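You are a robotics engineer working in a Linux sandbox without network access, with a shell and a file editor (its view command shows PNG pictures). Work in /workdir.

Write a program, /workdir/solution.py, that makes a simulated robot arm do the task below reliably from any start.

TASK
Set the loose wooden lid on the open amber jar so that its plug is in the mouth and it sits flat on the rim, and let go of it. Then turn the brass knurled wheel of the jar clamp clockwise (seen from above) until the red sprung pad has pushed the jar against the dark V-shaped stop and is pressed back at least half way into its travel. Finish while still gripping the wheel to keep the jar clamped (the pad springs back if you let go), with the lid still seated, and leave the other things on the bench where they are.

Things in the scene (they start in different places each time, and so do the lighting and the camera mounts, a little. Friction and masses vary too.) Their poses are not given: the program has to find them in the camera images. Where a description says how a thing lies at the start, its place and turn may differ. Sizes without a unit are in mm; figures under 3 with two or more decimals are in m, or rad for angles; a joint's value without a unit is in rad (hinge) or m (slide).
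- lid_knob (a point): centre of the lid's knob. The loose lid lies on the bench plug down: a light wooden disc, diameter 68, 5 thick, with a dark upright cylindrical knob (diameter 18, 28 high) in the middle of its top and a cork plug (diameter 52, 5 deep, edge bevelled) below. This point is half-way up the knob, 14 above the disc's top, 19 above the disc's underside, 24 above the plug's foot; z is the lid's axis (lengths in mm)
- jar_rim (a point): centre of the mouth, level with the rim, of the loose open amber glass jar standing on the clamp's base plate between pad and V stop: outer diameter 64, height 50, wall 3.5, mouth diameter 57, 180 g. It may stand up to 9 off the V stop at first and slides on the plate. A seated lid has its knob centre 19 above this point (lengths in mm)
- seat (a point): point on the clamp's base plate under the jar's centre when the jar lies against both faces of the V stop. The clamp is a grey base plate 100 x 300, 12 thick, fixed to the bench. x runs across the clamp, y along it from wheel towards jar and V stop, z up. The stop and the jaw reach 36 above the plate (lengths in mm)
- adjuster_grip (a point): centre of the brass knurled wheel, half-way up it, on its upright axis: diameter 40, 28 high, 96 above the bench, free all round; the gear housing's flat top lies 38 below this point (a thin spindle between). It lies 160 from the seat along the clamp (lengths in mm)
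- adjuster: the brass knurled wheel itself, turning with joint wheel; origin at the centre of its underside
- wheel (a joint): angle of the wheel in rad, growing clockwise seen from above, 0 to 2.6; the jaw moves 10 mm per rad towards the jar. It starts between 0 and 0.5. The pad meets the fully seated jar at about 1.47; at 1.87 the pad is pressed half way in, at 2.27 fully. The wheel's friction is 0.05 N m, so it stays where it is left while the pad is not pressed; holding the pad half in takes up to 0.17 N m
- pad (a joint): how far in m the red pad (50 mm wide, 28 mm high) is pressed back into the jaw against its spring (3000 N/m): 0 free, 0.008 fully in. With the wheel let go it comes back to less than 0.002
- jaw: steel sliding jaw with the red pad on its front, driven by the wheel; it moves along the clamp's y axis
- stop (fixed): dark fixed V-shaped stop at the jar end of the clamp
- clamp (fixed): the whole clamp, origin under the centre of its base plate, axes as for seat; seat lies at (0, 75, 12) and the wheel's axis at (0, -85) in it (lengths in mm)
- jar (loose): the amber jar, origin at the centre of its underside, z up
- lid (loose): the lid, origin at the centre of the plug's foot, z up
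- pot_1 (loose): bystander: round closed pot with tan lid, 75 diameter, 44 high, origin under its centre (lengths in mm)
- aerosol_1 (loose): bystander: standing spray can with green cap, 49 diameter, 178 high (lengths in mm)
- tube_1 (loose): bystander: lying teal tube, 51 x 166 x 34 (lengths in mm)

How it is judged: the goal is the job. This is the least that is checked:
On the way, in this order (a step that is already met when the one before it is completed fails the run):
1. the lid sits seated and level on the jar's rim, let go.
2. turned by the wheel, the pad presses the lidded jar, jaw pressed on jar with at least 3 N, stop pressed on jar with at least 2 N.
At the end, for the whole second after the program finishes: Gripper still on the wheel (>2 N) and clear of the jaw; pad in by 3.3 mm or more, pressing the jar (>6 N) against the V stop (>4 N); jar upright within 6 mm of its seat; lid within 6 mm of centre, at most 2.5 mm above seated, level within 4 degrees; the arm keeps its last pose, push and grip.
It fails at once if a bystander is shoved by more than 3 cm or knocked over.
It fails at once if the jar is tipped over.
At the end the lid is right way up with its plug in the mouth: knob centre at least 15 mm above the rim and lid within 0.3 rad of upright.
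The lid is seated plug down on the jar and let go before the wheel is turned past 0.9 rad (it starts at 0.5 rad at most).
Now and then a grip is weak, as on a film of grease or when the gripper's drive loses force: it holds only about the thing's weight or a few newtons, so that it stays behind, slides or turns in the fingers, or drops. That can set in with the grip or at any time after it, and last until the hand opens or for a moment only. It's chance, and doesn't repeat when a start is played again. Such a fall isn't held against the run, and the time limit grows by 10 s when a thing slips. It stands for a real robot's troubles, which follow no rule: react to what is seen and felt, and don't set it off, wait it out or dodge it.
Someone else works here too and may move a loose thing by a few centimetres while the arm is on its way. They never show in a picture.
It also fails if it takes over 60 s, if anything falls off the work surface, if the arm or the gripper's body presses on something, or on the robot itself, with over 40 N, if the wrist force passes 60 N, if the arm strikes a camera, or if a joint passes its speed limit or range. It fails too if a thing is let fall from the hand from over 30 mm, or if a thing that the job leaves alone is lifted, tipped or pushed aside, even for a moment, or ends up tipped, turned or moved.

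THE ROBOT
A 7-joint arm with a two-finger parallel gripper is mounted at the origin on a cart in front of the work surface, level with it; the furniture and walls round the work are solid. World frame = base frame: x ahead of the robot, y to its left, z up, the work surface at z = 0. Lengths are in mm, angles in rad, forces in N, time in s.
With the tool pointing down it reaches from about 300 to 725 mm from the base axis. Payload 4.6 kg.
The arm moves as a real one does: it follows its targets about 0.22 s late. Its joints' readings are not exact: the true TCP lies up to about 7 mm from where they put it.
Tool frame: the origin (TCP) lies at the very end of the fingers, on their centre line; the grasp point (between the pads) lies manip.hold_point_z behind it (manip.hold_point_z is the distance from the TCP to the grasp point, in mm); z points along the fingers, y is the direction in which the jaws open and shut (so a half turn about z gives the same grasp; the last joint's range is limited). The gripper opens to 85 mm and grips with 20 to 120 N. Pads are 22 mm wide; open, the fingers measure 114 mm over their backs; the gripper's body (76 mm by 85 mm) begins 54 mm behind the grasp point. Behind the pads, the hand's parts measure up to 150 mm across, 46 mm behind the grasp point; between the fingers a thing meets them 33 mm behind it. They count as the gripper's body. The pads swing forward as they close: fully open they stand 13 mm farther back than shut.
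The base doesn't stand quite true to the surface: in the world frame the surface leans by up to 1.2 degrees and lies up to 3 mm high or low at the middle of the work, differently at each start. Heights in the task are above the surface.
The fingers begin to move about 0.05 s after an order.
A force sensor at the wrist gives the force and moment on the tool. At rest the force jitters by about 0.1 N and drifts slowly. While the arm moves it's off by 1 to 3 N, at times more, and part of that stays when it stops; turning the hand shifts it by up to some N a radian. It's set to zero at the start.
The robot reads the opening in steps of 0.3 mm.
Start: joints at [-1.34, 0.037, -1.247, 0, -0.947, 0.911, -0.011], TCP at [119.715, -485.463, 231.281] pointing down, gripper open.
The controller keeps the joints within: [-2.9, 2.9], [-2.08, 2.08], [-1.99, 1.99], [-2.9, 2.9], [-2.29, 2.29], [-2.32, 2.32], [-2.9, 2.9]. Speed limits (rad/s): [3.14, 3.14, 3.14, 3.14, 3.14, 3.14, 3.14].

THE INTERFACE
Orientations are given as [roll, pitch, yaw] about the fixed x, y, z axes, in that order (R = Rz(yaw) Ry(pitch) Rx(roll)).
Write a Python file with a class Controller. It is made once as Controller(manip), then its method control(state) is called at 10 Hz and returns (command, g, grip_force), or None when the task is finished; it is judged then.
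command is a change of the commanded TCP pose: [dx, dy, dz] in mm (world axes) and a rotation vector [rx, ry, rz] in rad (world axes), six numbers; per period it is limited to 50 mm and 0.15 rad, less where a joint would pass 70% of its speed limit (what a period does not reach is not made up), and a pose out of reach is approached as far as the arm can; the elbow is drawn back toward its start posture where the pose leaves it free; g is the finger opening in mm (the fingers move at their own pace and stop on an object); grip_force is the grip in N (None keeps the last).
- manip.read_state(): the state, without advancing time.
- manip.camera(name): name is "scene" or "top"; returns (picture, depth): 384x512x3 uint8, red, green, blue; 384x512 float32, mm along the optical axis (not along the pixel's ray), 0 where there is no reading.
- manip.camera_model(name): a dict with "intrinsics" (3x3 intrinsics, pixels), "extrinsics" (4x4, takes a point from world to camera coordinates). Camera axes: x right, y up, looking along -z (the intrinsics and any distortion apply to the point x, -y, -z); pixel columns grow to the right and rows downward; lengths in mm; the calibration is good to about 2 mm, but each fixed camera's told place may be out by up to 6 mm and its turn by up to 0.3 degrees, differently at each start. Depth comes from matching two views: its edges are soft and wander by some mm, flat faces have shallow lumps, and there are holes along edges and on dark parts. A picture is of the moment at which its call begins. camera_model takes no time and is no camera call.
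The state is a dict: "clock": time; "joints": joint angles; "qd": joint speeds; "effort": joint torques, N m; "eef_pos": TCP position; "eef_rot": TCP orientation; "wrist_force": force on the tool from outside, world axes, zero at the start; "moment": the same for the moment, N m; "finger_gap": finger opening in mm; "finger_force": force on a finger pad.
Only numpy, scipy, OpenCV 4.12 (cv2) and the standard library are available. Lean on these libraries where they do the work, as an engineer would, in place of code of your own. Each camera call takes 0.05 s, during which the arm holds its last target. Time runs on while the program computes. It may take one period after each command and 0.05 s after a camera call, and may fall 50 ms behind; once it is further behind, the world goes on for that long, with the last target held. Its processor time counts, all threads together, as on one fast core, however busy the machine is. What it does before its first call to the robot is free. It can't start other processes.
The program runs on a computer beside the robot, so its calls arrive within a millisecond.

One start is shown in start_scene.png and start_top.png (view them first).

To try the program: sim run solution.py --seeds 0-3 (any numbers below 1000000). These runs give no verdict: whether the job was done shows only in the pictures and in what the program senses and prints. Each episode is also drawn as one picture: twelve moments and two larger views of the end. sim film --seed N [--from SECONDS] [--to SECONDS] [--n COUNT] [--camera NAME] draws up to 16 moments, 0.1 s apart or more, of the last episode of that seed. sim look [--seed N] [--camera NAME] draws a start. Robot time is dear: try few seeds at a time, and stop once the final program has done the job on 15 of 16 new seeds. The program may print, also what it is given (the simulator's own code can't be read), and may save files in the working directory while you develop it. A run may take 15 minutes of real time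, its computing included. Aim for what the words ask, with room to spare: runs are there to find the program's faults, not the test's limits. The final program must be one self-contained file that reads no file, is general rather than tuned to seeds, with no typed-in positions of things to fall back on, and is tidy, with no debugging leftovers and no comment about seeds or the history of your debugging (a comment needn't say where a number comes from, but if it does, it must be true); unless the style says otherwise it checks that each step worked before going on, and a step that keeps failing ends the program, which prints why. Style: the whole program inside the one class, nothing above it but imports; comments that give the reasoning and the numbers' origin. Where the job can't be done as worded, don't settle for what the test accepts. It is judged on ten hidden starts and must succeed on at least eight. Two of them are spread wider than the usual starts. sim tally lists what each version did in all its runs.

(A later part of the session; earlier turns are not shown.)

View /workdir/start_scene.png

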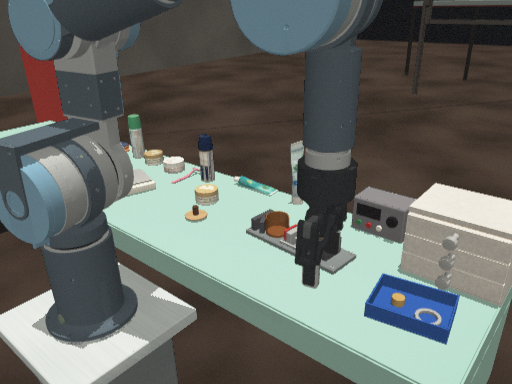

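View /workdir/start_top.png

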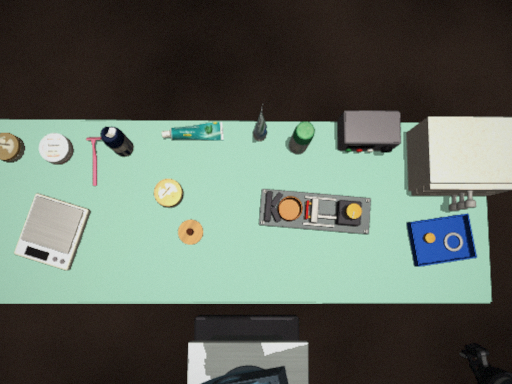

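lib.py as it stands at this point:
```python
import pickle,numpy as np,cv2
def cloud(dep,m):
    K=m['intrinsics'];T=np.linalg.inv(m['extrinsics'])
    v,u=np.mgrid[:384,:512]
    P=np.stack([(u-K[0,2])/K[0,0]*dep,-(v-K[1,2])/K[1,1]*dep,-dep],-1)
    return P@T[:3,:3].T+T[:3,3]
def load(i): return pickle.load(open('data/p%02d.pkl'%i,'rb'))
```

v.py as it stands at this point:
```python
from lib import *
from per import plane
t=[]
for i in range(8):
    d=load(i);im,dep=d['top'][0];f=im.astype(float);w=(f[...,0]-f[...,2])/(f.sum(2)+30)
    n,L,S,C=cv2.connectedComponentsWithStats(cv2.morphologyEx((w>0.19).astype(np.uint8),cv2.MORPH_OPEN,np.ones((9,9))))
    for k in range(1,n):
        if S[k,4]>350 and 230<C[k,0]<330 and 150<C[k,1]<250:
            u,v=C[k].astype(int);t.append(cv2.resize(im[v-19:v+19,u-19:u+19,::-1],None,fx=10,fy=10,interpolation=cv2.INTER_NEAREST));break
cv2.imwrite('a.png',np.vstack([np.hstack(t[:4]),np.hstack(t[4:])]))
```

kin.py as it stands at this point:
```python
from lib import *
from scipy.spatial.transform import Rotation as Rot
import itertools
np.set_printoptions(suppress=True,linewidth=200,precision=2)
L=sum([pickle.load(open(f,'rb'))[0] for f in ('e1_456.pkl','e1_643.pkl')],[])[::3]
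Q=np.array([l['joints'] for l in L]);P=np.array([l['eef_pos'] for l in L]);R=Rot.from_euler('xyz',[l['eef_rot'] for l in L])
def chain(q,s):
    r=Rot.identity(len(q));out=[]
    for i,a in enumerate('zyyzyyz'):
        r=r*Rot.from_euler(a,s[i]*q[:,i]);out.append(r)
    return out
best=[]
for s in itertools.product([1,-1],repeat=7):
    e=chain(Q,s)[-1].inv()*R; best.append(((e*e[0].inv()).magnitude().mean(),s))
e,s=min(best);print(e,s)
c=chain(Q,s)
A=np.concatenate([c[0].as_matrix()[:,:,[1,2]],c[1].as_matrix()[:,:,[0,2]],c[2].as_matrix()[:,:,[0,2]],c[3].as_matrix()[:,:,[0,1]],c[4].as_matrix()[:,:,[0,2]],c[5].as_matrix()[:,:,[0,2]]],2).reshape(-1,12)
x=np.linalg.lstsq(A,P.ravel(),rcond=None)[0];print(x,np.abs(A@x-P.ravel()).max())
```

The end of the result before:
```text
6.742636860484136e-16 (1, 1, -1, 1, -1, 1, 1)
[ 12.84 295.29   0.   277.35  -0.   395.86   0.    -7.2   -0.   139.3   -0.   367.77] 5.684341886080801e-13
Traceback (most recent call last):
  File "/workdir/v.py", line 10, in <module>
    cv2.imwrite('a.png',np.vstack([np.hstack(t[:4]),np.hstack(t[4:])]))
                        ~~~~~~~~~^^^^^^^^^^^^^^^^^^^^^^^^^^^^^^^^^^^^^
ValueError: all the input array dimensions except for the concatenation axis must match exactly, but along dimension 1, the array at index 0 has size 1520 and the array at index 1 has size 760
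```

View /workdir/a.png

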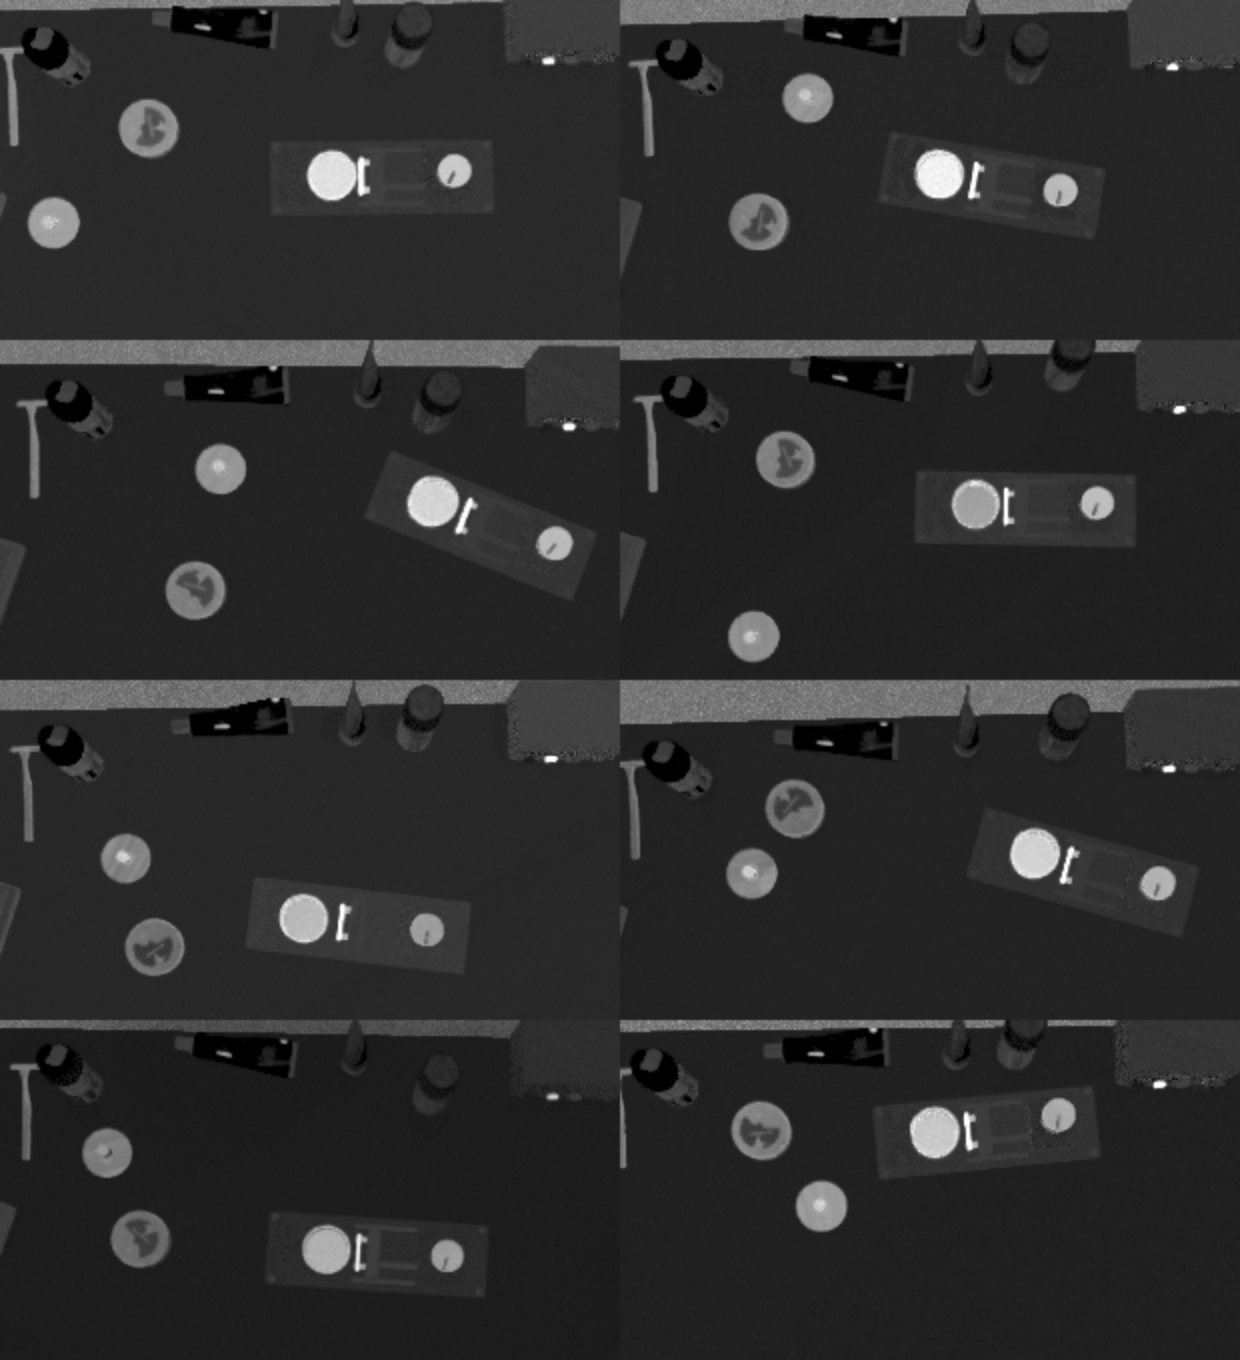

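```bash
cd /workdir; cat > v.py <<'E'
from lib import *
t=[]
J=[(513,-5),(534,21),(564,-118),(541,-29),(451,41),(548,-114),(452,-1),(609,1)]
for i in range(8):
    d=load(i);im,dep=d['top'][0];mt=d['top_model']
    q=mt['extrinsics']@np.r_[J[i],40,1];K=mt['intrinsics'];u=int(K[0,2]+K[0,0]*q[0]/-q[2]);v=int(K[1,2]-K[0,0]*q[1]/-q[2])
    t.append(cv2.resize(im[v-19:v+19,u-19:u+19,::-1],None,fx=10,fy=10,interpolation=cv2.INTER_NEAREST))
cv2.imwrite('a.png',np.vstack([np.hstack(t[:4]),np.hstack(t[4:])]))
E
python3 v.py
```

View /workdir/a.png

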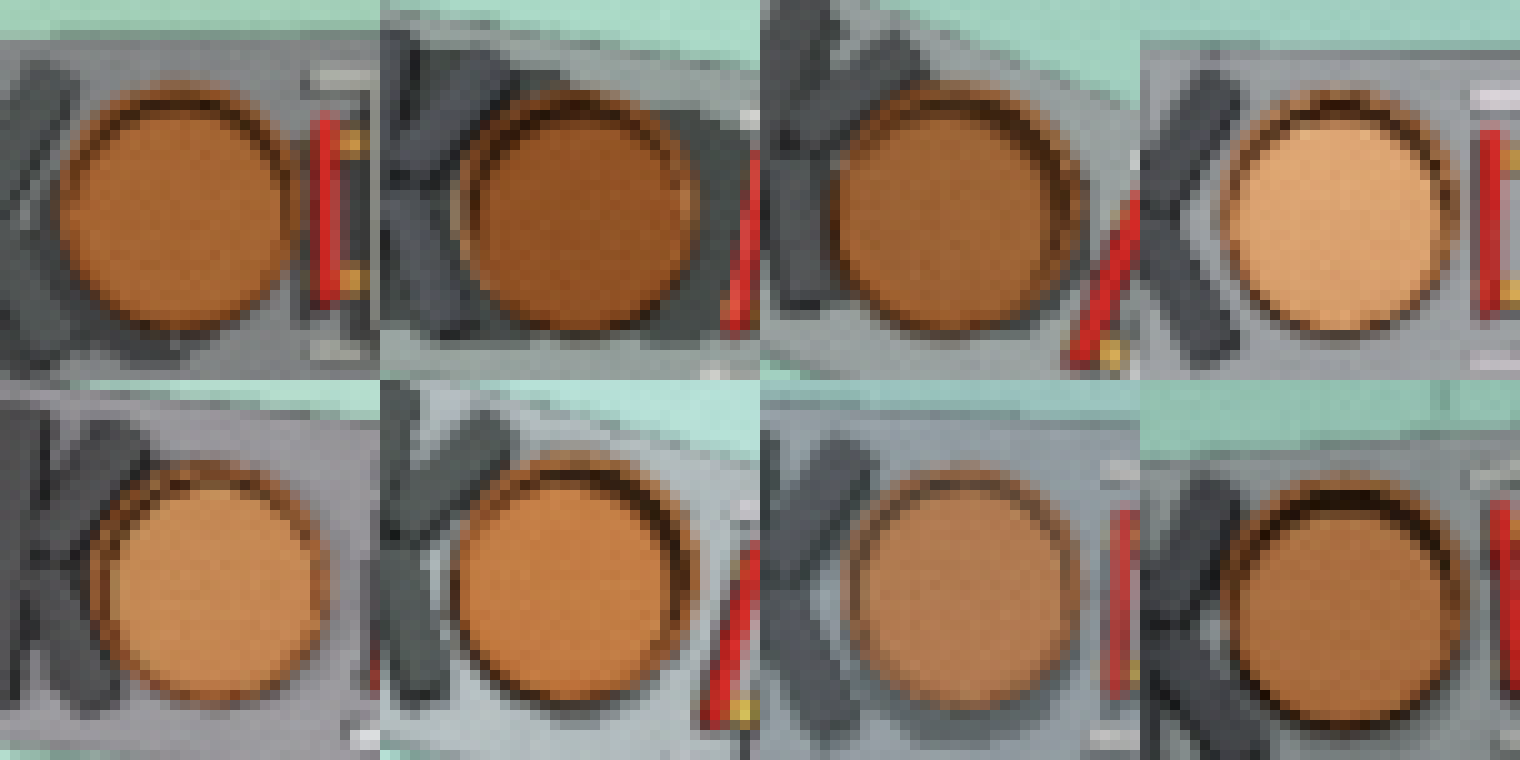

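```bash
cd /workdir; cat > solution.py <<'E'
import itertools

import cv2
import numpy as np
from scipy.ndimage import map_coordinates
from scipy.optimize import least_squares
from scipy.spatial.transform import Rotation


class Controller:
    """Seats the lid on the jar, then clamps the jar by turning the wheel.

    The plug has 2.5 mm of play in the mouth, while camera and arm together can be
    out by more than 10 mm. So the lid is held with the hand leaning back, which
    lets the top camera see fingers, lid and jar, and only differences within that
    one camera are trusted. Heights are felt with the wrist sensor, as are the
    wheel's axis and the pad's spring.

    Every step is a generator that yields one command per period. Units are mm, rad,
    N and s; moments are in N m. A "height" is measured from the bench.
    """

    class Setback(Exception):
        """A step did not work; the text says why."""

    # Sizes from the task description.
    LID_RADIUS, LID_TOP = 34.0, 10.0    # disc; its top is plug 5 + disc 5 above its foot
    PLUG_DEPTH = 5.0
    KNOB_WIDTH, KNOB_HEIGHT = 18.0, 28.0
    JAR_RADIUS, RIM = 32.0, 62.0        # plate 12 + jar 50
    WHEEL_RADIUS, WHEEL_TOP = 20.0, 110.0
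    WHEEL_TO_SEAT = 160.0
    PAD_HALF_WIDTH = 11.0               # of a finger pad

    # The sprung pad loads the wheel with 3000 N/m * (0.01 m/rad)^2 = 0.3 N m/rad. The aim
    # is 6 mm of its 8 mm, midway between "half in" and its end stop: 0.6 rad of spring
    # on top of the wheel's 0.05 N m of friction.
    SPRING_RATE = 0.3
    TURN_TORQUE = 0.05 + 0.6 * SPRING_RATE
    # At rest the friction may help instead of hinder; the spring alone needs 0.12 N m at
    # half way, so this much is only reached beyond that.
    HOLD_TORQUE = 0.16
    SWEEP = 2.35                        # from 0 to the aim is 2.07 rad; the rest is for slip

    KNOB_OPENING = 40.0                 # 11 mm free per side, tips still over the disc
    WHEEL_OPENING = 62.0                # 11 mm free per side
    # With the hand leaning back the pad's lowest corner is behind the TCP, and the knob
    # has its longest line of contact there.
    KNOB_BEHIND_TCP = 5.0
    TRIES = 4
    DT = 0.1
    UP = np.array([0.0, 0.0, 1.0])

    def __init__(self, manip):
        self.manip = manip
        model = manip.camera_model("top")
        self.projection = model["intrinsics"] @ np.diag([1.0, -1.0, -1.0]) @ model["extrinsics"][:3]
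        self.eye = np.linalg.inv(model["extrinsics"])[:3, 3]
        rows, cols = np.mgrid[:384, :512]
        self.rays = np.dstack([cols, rows, np.ones_like(cols)]) @ np.linalg.inv(self.projection[:, :3]).T
        self.state = manip.read_state()
        self.target = np.array(self.state["eef_pos"], float)
        self.attitude = self.measured_attitude()
        self.opening, self.grip = self.KNOB_OPENING, 50.0
        self.hand_offset = None         # TCP as the camera sees it minus TCP as the arm reports it
        self.obstacles = np.empty((0, 3))
        self.steps = self.job()

    def control(self, state):
        self.state = state
        try:
            return next(self.steps, None)
        except self.Setback as reason:
            print(f"Giving up at {state['clock']:.1f} s: {reason}")
            return None

    # ------------------------------------------------------------------ the job

    def job(self):
        self.survey()
        yield from self.persist(self.put_lid_on, "seat the lid")
        yield from self.centre_over_wheel()
        yield from self.persist(self.tighten, "clamp the jar")

    def persist(self, step, what):
        for _ in range(self.TRIES):
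            try:
                yield from step()
                return
            except self.Setback as reason:
                print(f"{self.state['clock']:.1f} s: {reason}")
        raise self.Setback(f"could not {what} in {self.TRIES} tries")

    def survey(self):
        """Finds the bench, wheel, jar and lid while the arm is still out of the picture."""
        self.look()
        self.fit_bench()
        self.map_obstacles()
        self.empty_view = self.picture
        self.wheel = self.find_wheel()
        self.jar = None if self.wheel is None else self.find_jar()
        if self.jar is None:
            raise self.Setback("cannot see the clamp's wheel with the jar beside it")
        self.lid = self.find_lid()
        if self.lid is None:
            raise self.Setback("cannot see the lid")
        # 0.36 rad off the line of sight uncovers the lid's far half; much more lean would
        # fold the elbow to its limit when the jar is near the base.
        self.lean = np.clip(self.sight_angle(self.jar) + 0.36, 0.36, 0.55)

    def put_lid_on(self):
        if not self.holding_lid():
            if self.hand_offset is not None:
                yield from self.search_lid()
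            yield from self.pick_lid()
        yield from self.carry_lid()
        yield from self.insert_lid()
        yield from self.release_lid()

    def holding_lid(self):
        return self.opening == 0 and abs(self.state["finger_gap"] - self.KNOB_WIDTH) < 4

    def check_lid_held(self):
        if not self.holding_lid():
            raise self.Setback("the lid is not in the fingers")

    def search_lid(self):
        """Finds a lid that was lost, swinging the arm out of the picture if it hides it."""
        self.opening = self.KNOB_OPENING
        yield from self.move(np.r_[self.target[:2], max(self.target[2], 150.0)])
        self.look()
        lid = self.find_lid()
        if lid is None:
            # The wrist's motors stick out to the right, so the arm goes that way.
            bearing = np.arctan2(self.wheel[1], self.wheel[0]) - 0.3
            aside = np.array([500 * np.cos(bearing), 500 * np.sin(bearing), 230.0])
            yield from self.move(aside, self.hand(0, self.lean), arc=True)
            self.look()
            lid = self.find_lid()
        if lid is None:
            raise self.Setback("cannot see a lid lying knob up")
        self.lid = lid

    def hover_behind_lid(self):
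        """Brings the fingertips to where the camera sees both them and the lid as it lies now."""
        # The fingers need more lean than the lid to come clear of the wrist in the picture.
        lean = np.clip(0.42 + 1.3 * self.sight_angle(self.lid), 0.42, 0.68)
        attitude = self.hand(0, lean if self.hand_offset is None else self.lean)
        for _ in range(self.TRIES):
            # 22 mm above the knob leaves room for the 12 mm by which heights can be out.
            hover = self.to_arm(self.lid[:2] - [28, 0], self.lid[2] + self.KNOB_HEIGHT + 22)
            while self.clearance(hover, attitude, self.lid) < 15:
                hover[2] += 10
            if np.linalg.norm(hover[:2] - self.target[:2]) > 60:
                above = np.r_[hover[:2], max(hover[2], min(self.target[2], 190.0))]
                yield from self.move(above, attitude, arc=True, settle=False)
            yield from self.move(hover, attitude)
            self.look()
            lid = self.find_lid(near=self.lid)
            if lid is None:
                yield from self.search_lid()
                continue
            moved, self.lid = np.linalg.norm(lid[:2] - self.lid[:2]), lid
            if self.hand_offset is None:
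                self.hand_offset = self.find_fingers()
            if self.hand_offset is not None and moved < 45:
                return
        raise self.Setback("cannot see the lid and the fingers together")

    def pick_lid(self):
        yield from self.hover_behind_lid()
        self.map_obstacles()
        corner_drop = self.PAD_HALF_WIDTH * np.sin(self.lean)

        def grasp_pose(yaw):
            ahead = self.KNOB_BEHIND_TCP * np.array([np.cos(yaw), np.sin(yaw)])
            return self.to_arm(self.lid[:2] + ahead, self.lid[2] + corner_drop), self.hand(yaw, self.lean)

        # Turn the hand only as far as it takes to keep off the lid's neighbours.
        yaw = max((0, 0.4, -0.4, 0.8, -0.8),
                  key=lambda a: min(self.clearance(*grasp_pose(a), self.lid), 15) - 3 * abs(a))
        grasp, attitude = grasp_pose(yaw)
        yield from self.move(np.r_[grasp[:2], self.target[2]], attitude)
        # Touching the disc gives the deepest grip on the knob whatever the height error.
        touched = yield from self.feel_down(grasp[2], 12, 10, lift=2.0)
        if touched is None or abs(touched - grasp[2]) > 16:
            raise self.Setback("the fingers did not come down on the lid's disc")
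        if self.lid[2] == self.LID_TOP:
            self.hand_offset[2] += grasp[2] - touched
        self.opening = 0.0
        yield from self.wait_for_fingers()
        self.check_lid_held()
        # From here on: where the TCP is relative to the foot of the plug.
        self.tcp_above_plug = self.LID_TOP + corner_drop + 2.0

    def carry_lid(self):
        """Takes the lid to above the jar, after a last look for where the jar is."""
        # The knob can slide 25 mm before it leaves the pads; even then the plug must pass over.
        def pose_at(xy, height):
            return self.to_arm(xy + [self.KNOB_BEHIND_TCP, 0], height + self.tcp_above_plug + 27)

        # 125 mm from the jar is off the end of the plate, where a dropped lid lands flat.
        along = (self.jar - self.wheel) / np.linalg.norm(self.jar - self.wheel)
        wait_at = self.jar + 125 * along
        height = max(self.RIM, self.tallest_between(self.from_arm(self.target)[:2], wait_at, 50) - 15)
        pose = pose_at(wait_at, height)
        yield from self.move(np.r_[self.target[:2], pose[2]], settle=False, check=self.check_lid_held)
        yield from self.move(pose, self.hand(0, self.lean), speed=200, check=self.check_lid_held)
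        self.look()
        jar = self.find_jar()
        if jar is None:
            raise self.Setback("cannot see the jar's mouth")
        self.jar = jar
        # 10 mm too far, so that the plug is sure to meet the rim first.
        yield from self.move(pose_at(self.jar + [10, 0], self.RIM), speed=200, check=self.check_lid_held)

    def insert_lid(self):
        """Rests the plug on the rim, measures it there, centres it and feels it go in."""
        expected = self.to_arm(self.jar, self.RIM + self.tcp_above_plug)[2]
        # A lid that has slid in the fingers touches early, so this whole descent is guarded.
        on_rim = yield from self.feel_down(expected, 4, 10, lift=1.0, top_speed=16, check=self.check_lid_held)
        if on_rim is None:
            raise self.Setback("the lid did not meet the rim")
        # Its height is now known, so the picture gives its place free of parallax error.
        self.look()
        guess = self.from_arm(self.state["eef_pos"])[:2] - [self.KNOB_BEHIND_TCP, 0]
        lid = self.fit_disc(guess, self.RIM + self.LID_TOP + 1, self.LID_RADIUS, search=10, seen=0.3)
        if lid is None:
            raise self.Setback("cannot see the lid on the rim")
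        centred = self.target + np.r_[self.jar - lid, 1.5]
        yield from self.move(self.target + 1.5 * self.UP, settle=False)
        yield from self.move(centred, check=self.check_lid_held)
        seated = yield from self.feel_down(on_rim - self.PLUG_DEPTH, 8, 7, lift=0.3, check=self.check_lid_held)
        if seated is None or on_rim - seated < 0.6 * self.PLUG_DEPTH:
            raise self.Setback("the plug did not go into the mouth")

    def release_lid(self):
        self.opening = self.KNOB_OPENING
        yield from self.wait_for_fingers()
        yield from self.move(self.target + [-45, 0, 75])
        self.look()
        lid = self.fit_disc(self.jar, self.RIM + self.LID_TOP - self.PLUG_DEPTH, self.LID_RADIUS, search=10)
        # 2.5 mm of play plus 1 mm for the measurement.
        if lid is None or np.linalg.norm(lid - self.jar) > 3.5:
            raise self.Setback("the lid does not lie centred on the jar")
        self.map_obstacles()

    def centre_over_wheel(self):
        """Lowers the open fingers round the wheel and centres them in one direction.

        This is done at the end of the sweep. tighten() grips about a quarter turn from
        there and so centres the other direction.
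        """
        # Fingertips level with the wheel's underside, 24 mm above the gear housing.
        grasp = self.to_arm(self.wheel, self.WHEEL_TOP - 28)
        self.opening, self.grip = self.WHEEL_OPENING, 70.0

        def merit(start):
            room = min(self.clearance(grasp, self.hand(start - a, 0), self.wheel)
                       for a in np.linspace(0, self.SWEEP, 9))
            return min(room, 35) - 2 * abs(start - np.pi / 2)

        # The last joint is the arm's bearing minus the yaw and has to stay within 2.9 rad.
        bearing = np.arctan2(grasp[1], grasp[0])
        self.start_yaw = max(bearing + np.linspace(self.SWEEP - 2.7, 2.7, 16), key=merit)
        attitude = self.hand(self.start_yaw - 1.7, 0)
        yield from self.move(grasp + 75 * self.UP, attitude, settle=False)
        yield from self.move(grasp + 42 * self.UP)
        yield from self.move(grasp, speed=50)
        yield from self.grip_wheel()

    def grip_wheel(self):
        """Closes on the wheel, giving way sideways so that the stiff arm does not fight it."""
        width = 2 * self.WHEEL_RADIUS
        rest = self.state["wrist_force"].copy()
        across = self.attitude.as_matrix()[:, 1]
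        while self.opening > width:
            self.opening -= 1.5
            yield self.command()
            push = (self.state["wrist_force"] - rest) @ across
            if abs(push) > 3:
                # One finger is on the wheel: the other one has all the slack.
                self.opening = self.state["finger_gap"]
                slack = max(self.opening - width, 0)
                yield from self.move(self.target + np.sign(push) * slack / 2 * across, guard=40, settle=False)
                break
        self.opening = 0.0
        for _ in range(6):
            yield self.command(self.give_way(self.state["wrist_force"] - rest))
        if abs(self.state["finger_gap"] - width) > 4:
            raise self.Setback("the fingers did not close on the wheel")

    def give_way(self, force):
        # The arm is about 20 N/mm stiff: this sheds a quarter of the force per period,
        # which is stable with its lag of two periods.
        return self.target + np.clip(0.0125 * force, -0.8, 0.8)

    def tighten(self):
        """Winds back with open fingers, grips, and turns until the pad's spring is felt."""
        self.opening = 2 * self.WHEEL_RADIUS + 12
        yield from self.wait_for_fingers()
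        # The sensor's zero shifts as the hand turns; winding back in free air measures that.
        samples = []
        yield from self.move(self.target, self.hand(self.start_yaw, 0),
                             check=lambda: samples.append(np.r_[self.turned(), self.wrench()]))
        samples = np.array(samples)
        slope, zero = np.polyfit(samples[:, 0], samples[:, 1:], 1)
        yield from self.grip_wheel()

        def load():
            return self.wrench() - zero - slope * self.turned()

        angle, torques = 0.0, []
        while True:
            now = load()
            torques.append(now[3])
            if np.linalg.norm(now[:3]) > 35:
                raise self.Setback("the wheel pushes the hand aside")
            if len(torques) > 3 and np.mean(torques[-3:]) > self.TURN_TORQUE - 0.01:
                break
            if self.turned() > self.SWEEP - 0.02:
                raise self.Setback("the wheel slips in the fingers")
            # Head for the angle at which the spring will give the wanted torque.
            goal = self.turned() + (self.TURN_TORQUE + 0.005 - now[3]) / self.SPRING_RATE
            angle = min(angle + np.clip(0.4 * (goal - angle), 0, min(0.08, 0.02 * len(torques))), self.SWEEP)
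            yield self.command(self.give_way(now[:3]), self.hand(self.start_yaw - angle, 0))
        torques = []
        for _ in range(6):
            yield self.command(self.give_way(load()[:3]))
            torques.append(load()[3])
        if np.mean(torques[-3:]) < self.HOLD_TORQUE:
            raise self.Setback("the wheel turned back in the fingers")
        print(f"Done at {self.state['clock']:.1f} s: lid seated, wheel turned {self.turned():.2f} rad "
              f"and held with {np.mean(torques[-3:]):.2f} N m")

    def turned(self):
        """Clockwise angle of the hand from the start of the sweep."""
        return (self.hand(self.start_yaw, 0).inv() * self.measured_attitude()).as_rotvec()[2]

    def wrench(self):
        """Force on the hand, and the moment about its axis that resists a clockwise turn."""
        return np.r_[self.state["wrist_force"], -self.state["moment"] @ self.attitude.as_matrix()[:, 2]]

    # ------------------------------------------------------------------- motion

    def hand(self, yaw, lean):
        """Fingers towards the bench, their tips ahead of the wrist by the angle lean."""
        return self.bench_tilt * Rotation.from_euler("xyz", [np.pi, -lean, yaw])

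    def measured_attitude(self):
        return Rotation.from_euler("xyz", self.state["eef_rot"])

    def command(self, target=None, attitude=None):
        target = self.target if target is None else target
        attitude = self.attitude if attitude is None else attitude
        change = np.r_[target - self.target, (attitude * self.attitude.inv()).as_rotvec()]
        self.target, self.attitude = np.array(target), attitude
        return change, self.opening, self.grip

    def move(self, goal, attitude=None, speed=300, arc=False, settle=True, guard=18, check=None):
        """Moves with a smooth start and stop, in a line or on an arc round the base."""
        start, first = self.target, self.attitude
        turn = np.zeros(3) if attitude is None else (attitude * first.inv()).as_rotvec()

        def point(share):
            p = start + share * (goal - start)
            if arc:
                a, b = complex(*start[:2]), complex(*goal[:2])
                c = a * (b / a) ** share
                p[:2] = c.real, c.imag
            return p

        length = np.linalg.norm(np.diff([point(s) for s in np.linspace(0, 1, 9)], axis=0), axis=1).sum()
        # The peak is 1.5 times the mean: 300 mm/s and 0.95 rad/s stay within a period's limits.
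        seconds = max(length / speed, np.linalg.norm(turn) / 0.95, np.sqrt(length / 250))
        count = max(int(np.ceil(seconds / self.DT)), 1)
        rest = self.state["wrist_force"].copy()
        for i in range(1, count + (10 if settle else 1)):
            t = min(i / count, 1)
            share = t * t * (3 - 2 * t)
            yield self.command(point(share), Rotation.from_rotvec(share * turn) * first)
            try:
                if np.linalg.norm(self.state["wrist_force"] - rest) > guard:
                    raise self.Setback("the hand ran into something")
                if check:
                    check()
            except self.Setback:
                yield from self.halt()
                raise
            if i > count and np.linalg.norm(self.state["eef_pos"] - goal) < 1.0 \
                    and (self.measured_attitude() * self.attitude.inv()).magnitude() < 0.01:
                return
        if settle:
            # What the arm could not reach is not made up, so its target is where it stands.
            self.target, self.attitude = self.state["eef_pos"].copy(), self.measured_attitude()

    def halt(self):
        """Takes the target, which runs ahead of the arm, back to where the arm is."""
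        here = self.state["eef_pos"] + 1.0 * self.UP
        for _ in range(4):
            way = here - self.target
            yield self.command(self.target + way * min(1, 40 / max(np.linalg.norm(way), 1)))

    def feel_down(self, expected, margin, speed, lift, top_speed=100, check=None):
        """Descends until touch and backs off by lift. Returns the TCP's z at touch, or None.

        From margin above the expected z it creeps at speed, because the stiff arm adds
        about 2 N per period for each mm/s.
        """
        rest = self.state["wrist_force"][2]
        while self.target[2] > expected - margin - 8:
            pace = np.clip(4 * (self.target[2] - expected - margin), speed, top_speed)
            yield self.command(self.target - pace * self.DT * self.UP)
            if self.state["wrist_force"][2] - rest > 3:
                touched = self.state["eef_pos"][2]
                yield self.command(np.r_[self.target[:2], touched + lift])
                yield self.command()
                yield self.command()
                return touched
            if check:
                check()
        return None

    def wait_for_fingers(self):
        for i in range(15):
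            before = self.state["finger_gap"]
            yield self.command()
            if i > 0 and abs(self.state["finger_gap"] - before) < 0.5:
                return

    # ----------------------------------------------------------------- geometry

    def on_bench(self, xy, height):
        """The point at a height above the bench, in the world as the camera sees it."""
        xy = np.asarray(xy, float)
        return np.concatenate([xy, (xy @ self.bench[:2] + self.bench[2] + height)[..., None]], axis=-1)

    def to_arm(self, xy, height):
        return self.on_bench(xy, height) - (0 if self.hand_offset is None else self.hand_offset)

    def from_arm(self, point):
        return point + (0 if self.hand_offset is None else self.hand_offset)

    def sight_angle(self, xy):
        """How far the camera's line of sight to a place leans away from the robot."""
        return np.arctan2(xy[0] - self.eye[0], self.eye[2])

    def hand_distance(self, points, tcp, attitude):
        """Distance of points from the hand, taken as boxes for fingers, linkage and body."""
        local = attitude.inv().apply(points - self.from_arm(tcp))
        half_gap = max(self.opening, self.KNOB_WIDTH) / 2
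        boxes = ((11, half_gap + 15, -42, 0), (20, 64 + half_gap / 4, -115, -42), (45, 45, -400, -72))
        return np.min([np.linalg.norm(local - np.clip(local, (-x, -y, back), (x, y, front)), axis=1)
                       for x, y, back, front in boxes], axis=0)

    def clearance(self, tcp, attitude, subject):
        """Room round the hand, not counting the thing at subject that it is reaching for."""
        away = np.linalg.norm(self.obstacles[:, :2] - subject[:2], axis=1)
        points = self.obstacles[(away > 45) & (away < 220)]
        return self.hand_distance(points, tcp, attitude).min() if len(points) else np.inf

    def tallest_between(self, a, b, half_width):
        share = np.clip((self.obstacles[:, :2] - a) @ (b - a) / max((b - a) @ (b - a), 1), 0, 1)
        near = np.linalg.norm(self.obstacles[:, :2] - a - share[:, None] * (b - a), axis=1) < half_width
        return self.obstacles[near, 2].max(initial=0)

    # --------------------------------------------------------------- perception

    def look(self):
        self.state = self.manip.read_state()
        picture, depth = self.manip.camera("top")
        self.picture = picture.astype(np.float32)
        self.cloud = self.eye + self.rays * np.where(depth > 0, depth, np.nan)[..., None]
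        red, green, blue = cv2.split(self.picture)
        # Wood, amber and brass are redder and greener than blue; the red pad is not.
        self.warmth = np.minimum(red - blue, 3 * (green - blue))
        # Divided by brightness, this is the same in light and shadow.
        self.hue = self.warmth / (red + green + blue + 30)

    def fit_bench(self):
        points, hue = self.cloud[::4, ::4].reshape(-1, 3), self.hue[::4, ::4].ravel()
        # Within reach, the bench's lean and offset keep it within 30 mm of z = 0.
        keep = (abs(points[:, 2]) < 30) & (points[:, 0] > 300) & (np.linalg.norm(points, axis=1) < 900)
        points, hue = points[keep], hue[keep]
        terms = np.c_[points[:, :2], np.ones(len(points))]
        flat = np.ones(len(points), bool)
        for tolerance in (12, 8, 6, 6):
            self.bench = np.linalg.lstsq(terms[flat], points[flat, 2], rcond=None)[0]
            flat = abs(terms @ self.bench - points[:, 2]) < tolerance
        self.bench_tilt = Rotation.from_rotvec([self.bench[1], -self.bench[0], 0])
        # The light's tint shifts all hues alike. In sample pictures grey parts were about
        # 0.05 warmer than the bench, and the lid, the palest thing sought, about 0.2.
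        self.warm_above = np.median(hue[flat]) + 0.11

    def map_obstacles(self):
        """Adds what stands on the bench in this picture; the hand itself is left out."""
        points = self.cloud[::2, ::2].reshape(-1, 3)
        points = points[(points[:, 2] > 25) & (points[:, 2] < 250) & (points[:, 0] > 280)]
        points = points[self.hand_distance(points, self.state["eef_pos"], self.measured_attitude()) > 45]
        self.obstacles = np.vstack([self.obstacles, points])

    def pixels(self, points):
        seen = points @ self.projection[:, :3].T + self.projection[:, 3]
        return seen[..., :2] / seen[..., 2:]

    def sample(self, image, xy, height):
        """Values of an image at places on a plane parallel to the bench."""
        uv = self.pixels(self.on_bench(xy, height))
        return map_coordinates(image, [uv[..., 1], uv[..., 0]], order=1, mode="nearest")

    @staticmethod
    def rings(centre, radii, count=48):
        """Points on circles, indexed [direction, radius]."""
        angles = np.linspace(0, 2 * np.pi, count, endpoint=False)
        return centre + np.c_[np.cos(angles), np.sin(angles)][:, None] * np.asarray(radii)[None, :, None]

    def height_of(self, xy, radii, height):
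        """Measured height of what is seen on circles round xy on the plane at height."""
        uv = np.rint(self.pixels(self.on_bench(self.rings(xy, radii), height))).astype(int).reshape(-1, 2)
        points = self.cloud[uv[:, 1].clip(0, 383), uv[:, 0].clip(0, 511)]
        points = points[np.isfinite(points[:, 2])]
        return np.median(points[:, 2] - self.on_bench(points[:, :2], 0)[:, 2]) if len(points) else np.nan

    def warm_discs(self, radius, height, centre, reach):
        """Rough centres of warm-coloured discs of a radius within reach of centre, best first."""
        cell = 2.5                      # about a pixel
        ticks = np.arange(-reach - radius - 10, reach + radius + 10, cell)
        grid = np.dstack(np.meshgrid(ticks, ticks)) + centre
        warm = (self.sample(self.hue, grid, height) > self.warm_above).astype(np.float32)
        span = np.arange(-int(radius / cell) - 4, int(radius / cell) + 5) * cell
        r = np.hypot(*np.meshgrid(span, span))
        inside, outside = r < radius, (r > radius + 1) & (r < radius + 9)
        score = cv2.filter2D(warm, -1, inside / inside.sum() - outside / outside.sum())
        found = []
        while score.max() > 0.4 and len(found) < 8:
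            row, col = np.unravel_index(score.argmax(), score.shape)
            found.append(grid[row, col])
            cv2.circle(score, (int(col), int(row)), int(radius / cell), 0, -1)
        return found

    def fit_disc(self, guess, height, radius, search=6, seen=0.5):
        """Centre of a warm disc to a fraction of a pixel, or None if too little of its edge shows."""
        ticks = np.arange(-search, search + 0.1, 2.0)
        centres = np.dstack(np.meshgrid(ticks, ticks)).reshape(-1, 2) + guess
        band = self.sample(self.warmth, centres[:, None, None] + self.rings(0, [radius - 2, radius + 2]), height)
        centre = centres[np.clip(band[..., 0] - band[..., 1], 0, 60).sum(axis=1).argmax()]
        radii = radius + np.arange(-6, 6.01, 0.25)
        for _ in range(2):
            spokes = self.rings(centre, radii, 72)
            values = self.sample(self.warmth, spokes, height)
            # The edge is where warmth falls most over 3 mm, about a pixel.
            fall = values[:, :-12] - values[:, 12:]
            best = fall.argmax(axis=1)
            sharp = (fall.max(axis=1) > 20) & (best > 0) & (best < fall.shape[1] - 1)
            edge = spokes[np.arange(len(spokes)), best + 6][sharp]
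            if len(edge) < seen * len(spokes):
                return None
            fit = least_squares(lambda c: np.linalg.norm(edge - c, axis=1) - radius, centre,
                                loss="cauchy", f_scale=0.8)
            centre = fit.x
        return centre if np.sum(abs(fit.fun) < 1.5) >= seen * len(spokes) else None

    def find_wheel(self):
        # The arm reaches 725 mm, so nothing it has to handle lies outside this square.
        for guess in self.warm_discs(self.WHEEL_RADIUS, self.WHEEL_TOP, np.array([350.0, 0.0]), 560):
            if abs(self.height_of(guess, [4, 8, 12], self.WHEEL_TOP) - self.WHEEL_TOP) < 15:
                wheel = self.fit_disc(guess, self.WHEEL_TOP, self.WHEEL_RADIUS)
                if wheel is not None:
                    return wheel
        return None

    def find_jar(self):
        """The jar is the hollow warm disc at the seat's distance from the wheel."""
        for guess in self.warm_discs(self.JAR_RADIUS, self.RIM, self.wheel, self.WHEEL_TO_SEAT + 15):
            if abs(np.linalg.norm(guess - self.wheel) - self.WHEEL_TO_SEAT) < 25 \
                    and self.height_of(guess, [4, 8, 12], self.RIM) < 33 and not self.has_knob(guess, self.RIM):
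                jar = self.fit_disc(guess, self.RIM, self.JAR_RADIUS, search=8)
                if jar is not None:
                    return jar
        return None

    def has_knob(self, xy, height):
        """Whether a disc has a dark brown spot near its middle; the gripper is dark but grey."""
        middle = self.rings(xy, np.arange(1.0, 18.0, 2.0))
        red = self.picture[..., 0]
        disc = np.percentile(self.sample(red, self.rings(xy, [22, 26]), height), 70)
        spot = (self.sample(red, middle, height) < 0.55 * disc) \
            & (self.sample(self.hue, middle, height) > self.warm_above - 0.02)
        return spot[:, :5].mean() > 0.3

    def find_lid(self, near=None):
        """(x, y, height of the disc's top) of the lid, or None."""
        centre, reach = (np.array([350.0, 0.0]), 560) if near is None else (near[:2], 70)
        for guess in self.warm_discs(self.LID_RADIUS, self.LID_TOP, centre, reach):
            if not self.has_knob(guess, self.LID_TOP):
                continue
            # Depth is lumpy by about 5 mm: it only tells whether the lid lies on something.
            height = self.height_of(guess, [18, 22], self.LID_TOP)
            if not -10 < height < self.RIM + 25:
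                continue
            height = self.LID_TOP if height < self.LID_TOP + 8 else height
            guess = guess + (self.eye[:2] - guess) * (height - self.LID_TOP) / self.eye[2]
            lid = self.fit_disc(guess, height, self.LID_RADIUS, seen=0.4)
            if lid is not None:
                return np.r_[lid, height]
        return None

    def find_fingers(self):
        """Offset of the fingertips in the picture from where the arm reports them, or None."""
        tcp, attitude = self.state["eef_pos"], self.measured_attitude()
        zoom, half = 4, 30
        corner = np.rint(self.pixels(tcp)).astype(int) - half
        window = np.s_[corner[1]:corner[1] + 2 * half, corner[0]:corner[0] + 2 * half]
        now, before = self.picture[window], self.empty_view[window]
        # The fingers are black and grey; a shadow darkens the bench too, but leaves its colour.
        grey = np.clip(1.5 - np.ptp(now, axis=2) / (0.12 * now.max(axis=2) + 8), 0, 1)
        darker = np.clip((0.85 - now.max(axis=2) / (before.max(axis=2) + 1)) / 0.2, 0, 1)
        black = np.clip((90 - now.max(axis=2)) / 50, 0, 1) * darker
        hand = cv2.resize(np.maximum(grey * darker, black), None, fx=zoom, fy=zoom)

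        def silhouette(grow, length):
            """The two fingertips as boxes 22 wide and 8 thick; at this opening they stand 1.5 back."""
            image = np.zeros(hand.shape, np.uint8)
            inner = self.state["finger_gap"] / 2
            for side in (-1, 1):
                box = np.array(list(itertools.product(
                    (-self.PAD_HALF_WIDTH - grow, self.PAD_HALF_WIDTH + grow),
                    (side * (inner - grow), side * (inner + 8 + grow)), (grow - 1.5, -length))))
                uv = (self.pixels(tcp + attitude.apply(box)) - corner + 0.5) * zoom - 0.5
                cv2.fillConvexPoly(image, cv2.convexHull(np.rint(uv).astype(np.int32)), 1)
            return image > 0

        inside = silhouette(0, 14)
        outside = silhouette(5, 4) & ~silhouette(0, 60)
        margin = 8 * zoom               # 20 mm: arm 7, camera's place 6, camera's turn 7
        template = (inside / inside.sum() - outside / outside.sum())[margin:-margin, margin:-margin]
        _, score, _, peak = cv2.minMaxLoc(cv2.matchTemplate(hand, template.astype(np.float32), cv2.TM_CCORR))
        if score < 0.45:
            return None
        per_mm = (self.pixels(tcp + np.eye(3)[:2]) - self.pixels(tcp)).T
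        return np.r_[np.linalg.solve(per_mm, (np.array(peak) - margin) / zoom), 0.0]
E
cat > off.py <<'E'
from lib import *
import time, solution
np.set_printoptions(suppress=True,linewidth=200,precision=1)
class M:
    def __init__(s,st,pic,model): s.st,s.pic,s.model=st,pic,model
    def camera_model(s,n): return s.model
    def read_state(s): return s.st
    def camera(s,n): return s.pic
if __name__=='__main__':
  for i in range(8):
    d=load(i);r=[]
    for k in range(3):
        c=solution.Controller(M(d['state'],d['top'][k],d['top_model']));t=time.time();c.survey();t=time.time()-t
        r.append(np.r_[c.wheel,c.jar,c.lid,np.linalg.norm(c.wheel-c.jar)])
    print(i,np.mean(r,0),np.ptp(r,axis=0),'%.2f'%t,len(c.obstacles))
  for f in ('e1_456.pkl','e1_643.pkl'):
    log,shots,mt,ms=pickle.load(open(f,'rb'))
    m=M(shots[0][1],shots[0][2],mt);c=solution.Controller(m);c.survey()
    for name,st,top,sc in shots[1:7]:
        m.st,m.pic=st,top;c.look();print(name,c.find_fingers(),c.find_lid(c.lid),c.find_jar())
E
python3 off.py
```

```text
0 [ 509.9 -152.4  510.5   -0.5  456.5  370.2   10.   151.9] [0.  0.  0.1 0.1 0.  0.1 0.  0.1] 0.19 4438
1 [ 498.4 -133.7  528.9   20.9  644.3  200.6   10.   157.5] [0.  0.  0.  0.1 0.1 0.1 0.  0.1] 0.19 4395
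2 [ 503.  -262.5  561.2 -115.4  609.5  166.6   10.   158.1] [0.1 0.1 0.2 0.2 0.  0.  0.  0.1] 0.18 4573
3 [ 528.8 -180.3  535.4  -28.   366.4  271.9   10.   152.4] [0.1 0.  0.  0.  0.  0.  0.  0. ] 0.17 4547
4 [ 429.6 -118.9  449.9   38.7  538.9  282.8   10.   158.8] [0.  0.  0.1 0.  0.  0.1 0.  0. ] 0.22 4304
5 [ 499.4 -259.2  546.5 -112.2  536.   261.9   10.   154.4] [0.1 0.  0.  0.  0.  0.  0.  0. ] 0.15 4579
6 [ 443.8 -154.3  450.3   -0.6  576.7  304.7   10.   153.9] [0.  0.1 0.1 0.1 0.1 0.1 0.  0.1] 0.17 4226
7 [ 613.5 -155.1  601.8    0.6  511.   153.2   10.   156.1] [0.1 0.2 0.1 0.  0.1 0.  0.  0.1] 0.16 4633
t45 [-8.9  2.6  0. ] [456.2 370.2  10. ] [510.5  -0.5]
t60 [-9.5  1.9  0. ] [456.3 370.1  10. ] [510.4  -0.5]
closed [-7.  0.  0.] [456.5 370.2  10. ] [510.5  -0.5]
touch [-7.3 -0.7  0. ] [456.5 370.2  10. ] [510.5  -0.6]
jar [-11.7   8.4   0. ] [456.5 370.2  10. ] [510.5  -0.5]
wheel [-11.   13.9   0. ] [456.4 370.2  10. ] [510.5  -0.5]
t45 None [661.2 191.4  10. ] [528.9  20.8]
t60 [-2.1 -2.   0. ] [661.2 191.6  10. ] [529.   20.9]
closed [-0.8 -2.6  0. ] [661.  191.5  10. ] [528.9  20.8]
touch [-0.8 -2.1  0. ] [661.  191.4  10. ] [528.9  20.9]
jar [-1.9  2.   0. ] [661.  191.5  10. ] [528.9  20.8]
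wheel [-5.2  8.1  0. ] [661.  191.5  10. ] [528.9  20.9]
```

```bash
cd /workdir; python3 - <<'E'
s=open('solution.py').read()
s=s.replace('''        self.jar = jar
        # 10 mm too far''','''        self.jar = jar
        self.locate_held_lid(height + 27 + self.LID_TOP)
        # 10 mm too far''')
s=s.replace('''        guess = self.from_arm(self.state["eef_pos"])[:2] - [self.KNOB_BEHIND_TCP, 0]
        lid = self.fit_disc(guess, self.RIM + self.LID_TOP + 1, self.LID_RADIUS, search=10, seen=0.3)
        if lid is None:
            raise self.Setback("cannot see the lid on the rim")
''','''        lid = self.locate_held_lid(self.RIM + self.LID_TOP + 1)
        if lid is None:
            raise self.Setback("cannot see the lid on the rim")
''')
s=s.replace('''    def find_fingers(self):''','''    def locate_held_lid(self, height):
        """Centre of the lid in the hand, or None. It also renews the hand's offset, which
        changes by some mm from one part of the bench to another."""
        guess = self.from_arm(self.state["eef_pos"])[:2] - [self.KNOB_BEHIND_TCP, 0]
        lid = self.fit_disc(guess, height, self.LID_RADIUS, search=12, seen=0.3)
        if lid is not None:
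            self.hand_offset[:2] += lid - guess
        return lid

    def find_fingers(self):''')
open('solution.py','w').write(s)
E
cat > dbg.py <<'E'

import pickle, os
Base = Controller
class Controller(Base):
    def __init__(s, manip):
        s.log=[]; s.shots=[]; s.notes=[]
        super().__init__(manip)
        np.set_printoptions(suppress=True,precision=1)
    def note(s,*a):
        print('  %.1f'%s.state['clock'],*a)
    def look(s):
        super().look(); s.shots.append((s.state,s.picture.astype(np.uint8),s.cloud[...,2].astype(np.float16)))
    def survey(s):
        super().survey(); s.tag='%d_%d'%(s.wheel[0],-s.wheel[1]); s.note('survey',s.tag,s.jar,s.lid,'lean %.2f'%s.lean)
    def find_fingers(s):
        r=super().find_fingers(); s.note('fingers',r,s.lid); return r
    def locate_held_lid(s,h):
        r=super().locate_held_lid(h); s.note('held',None if r is None else r-s.jar,'off',s.hand_offset); return r
    def feel_down(s,e,*a,**k):
        n=len(s.log); r=yield from super().feel_down(e,*a,**k)
        s.note('touch',None if r is None else round(r-e,1),'peak %.0f'%max(l['wrist_force'][2] for l in s.log[n:])); return r
    def release_lid(s):
        try: yield from super().release_lid()
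        finally:
            l=s.fit_disc(s.jar,67,34,search=10); s.note('released',None if l is None else l-s.jar)
    def grip_wheel(s):
        p=s.target.copy(); n=len(s.log); yield from super().grip_wheel()
        s.note('wheel grip',s.target-p,'gap %.1f'%s.state['finger_gap'],'yaw0 %.2f'%s.start_yaw,'peak %.0f'%max(np.linalg.norm(l['wrist_force']) for l in s.log[n:])); s.t_grip=len(s.log)
    def control(s,st):
        s.log.append(dict(st,cp=s.target.copy(),g=s.opening,turned=s.turned() if hasattr(s,'start_yaw') else 0))
        r=super().control(st)
        if r is None:
            s.shots.append((st,s.manip.camera('top')[0],None)); s.shots.append((st,s.manip.camera('scene')[0],None))
            q=np.array([l['joints'] for l in s.log]); print('  qmin',q.min(0).round(2).tolist(),'qmax',q.max(0).round(2).tolist())
            pickle.dump(dict(log=s.log,shots=s.shots,model=s.manip.camera_model('top'),t_grip=getattr(s,'t_grip',0),jar=s.jar,wheel=s.wheel,bench=s.bench),open('logs/%s.pkl'%s.tag,'wb'))
        return r
E
mkdir -p logs; cat solution.py dbg.py > dev.py; sim run dev.py --seeds 1-3
```

```text
seed 1: ran (38.95 s)
  peaks (forces smoothed over 0.04 s; joint_speed as a share of its limit): {'wrist_N': 35.01, 'joint_speed': 0.44}
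  printed:
      0.0 survey 509_152 [510.5  -0.5] [456.5 370.1  10. ] lean 0.42
      5.0 fingers [-8.2  1.9  0. ] [456.4 370.1  10. ]
      8.4 touch 1.4 peak 12
      11.1 held [ -1.2 129.7] off [-9.8  6.1 -1.4]
      14.9 touch -1.2 peak 9
      14.9 held [10.6  2.4] off [-9.3  8.8 -1.4]
      17.0 touch 2.3 peak 9
    17.0 s: the plug did not go into the mouth
      18.7 held [ -2.2 121. ] off [-12.1   5.6  -1.4]
      21.6 touch 9.1 peak 18
      21.6 held [12.9  2.8] off [-10.5   8.5  -1.4]
      23.8 touch 0.9 peak 8
      25.2 released [-1.3 -0.2]
      30.1 wheel grip [-0.2 -0.7  0.4] gap 38.7 yaw0 1.59 peak 8
      33.8 wheel grip [-2.9  0.   1.1] gap 38.7 yaw0 1.59 peak 58
    Done at 37.5 s: lid seated, wheel turned 1.78 rad and held with 0.21 N m
      qmin [-1.34, -0.5, -1.95, -0.39, -1.14, 0.13, -1.9] qmax [1.0, 0.24, -1.22, 0.04, -0.7, 0.91, 1.11]
seed 2: ran (31.75 s)
  peaks (forces smoothed over 0.04 s; joint_speed as a share of its limit): {'wrist_N': 23.71, 'joint_speed': 0.44}; upsets: ['lid was moved 19 mm at 3.0 s']
  printed:
      0.0 survey 498_133 [528.9  20.9] [644.3 200.5  10. ] lean 0.46
      4.5 fingers [-0.7 -2.   0. ] [661.  191.4  10. ]
      7.6 touch 4.3 peak 10
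      9.8 held [ 24.8 126.1] off [-0.3  1.1 -4.3]
      13.6 touch -0.3 peak 11
      13.6 held [9.9 1.3] off [-0.5  2.5 -4.3]
      15.9 touch 0.1 peak 10
      17.3 released [-0.3  0. ]
      22.2 wheel grip [-0.1 -0.   0.3] gap 38.4 yaw0 1.62 peak 7
      26.1 wheel grip [-1.  -0.   0.5] gap 38.4 yaw0 1.62 peak 13
    Done at 30.4 s: lid seated, wheel turned 2.20 rad and held with 0.22 N m
      qmin [-1.34, -0.52, -1.97, -0.48, -1.2, -0.02, -1.91] qmax [0.54, 0.24, -1.25, 0.1, -0.59, 0.91, 0.82]
seed 3: ran (32.85 s)
  peaks (forces smoothed over 0.04 s; joint_speed as a share of its limit): {'wrist_N': 27.45, 'joint_speed': 0.44}; upsets: ['lid was moved 25 mm at 2.4 s']
  printed:
      0.0 survey 528_180 [535.4 -28. ] [366.3 271.9  10. ] lean 0.47
      4.5 fingers [ -4.6 -10.4   0. ] [353.8 293.3  10. ]
      8.5 touch -4.6 peak 17
      11.4 held [  1.7 129.3] off [-7.3 -6.   4.6]
      15.1 touch 0.9 peak 7
      15.1 held [11.   2.6] off [-7.  -3.2  4.6]
      17.5 touch -0.3 peak 8
      18.9 released [ 0.5 -0.3]
      23.8 wheel grip [-0.6 -1.3  0.5] gap 38.4 yaw0 1.36 peak 18
      27.6 wheel grip [-1.2  0.2  0.6] gap 38.4 yaw0 1.36 peak 15
    Done at 31.4 s: lid seated, wheel turned 1.87 rad and held with 0.23 N m
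      qmin [-1.34, -0.57, -1.99, -0.51, -1.38, -0.11, -1.7] qmax [1.2, 0.28, -1.15, 0.06, -0.8, 0.91, 1.74]
seed 1 drawn, picture: /workdir/pics/film_13_1.png
seed 2 drawn, picture: /workdir/pics/film_13_2.png
seed 3 drawn, picture: /workdir/pics/film_13_3.png
3 run
```

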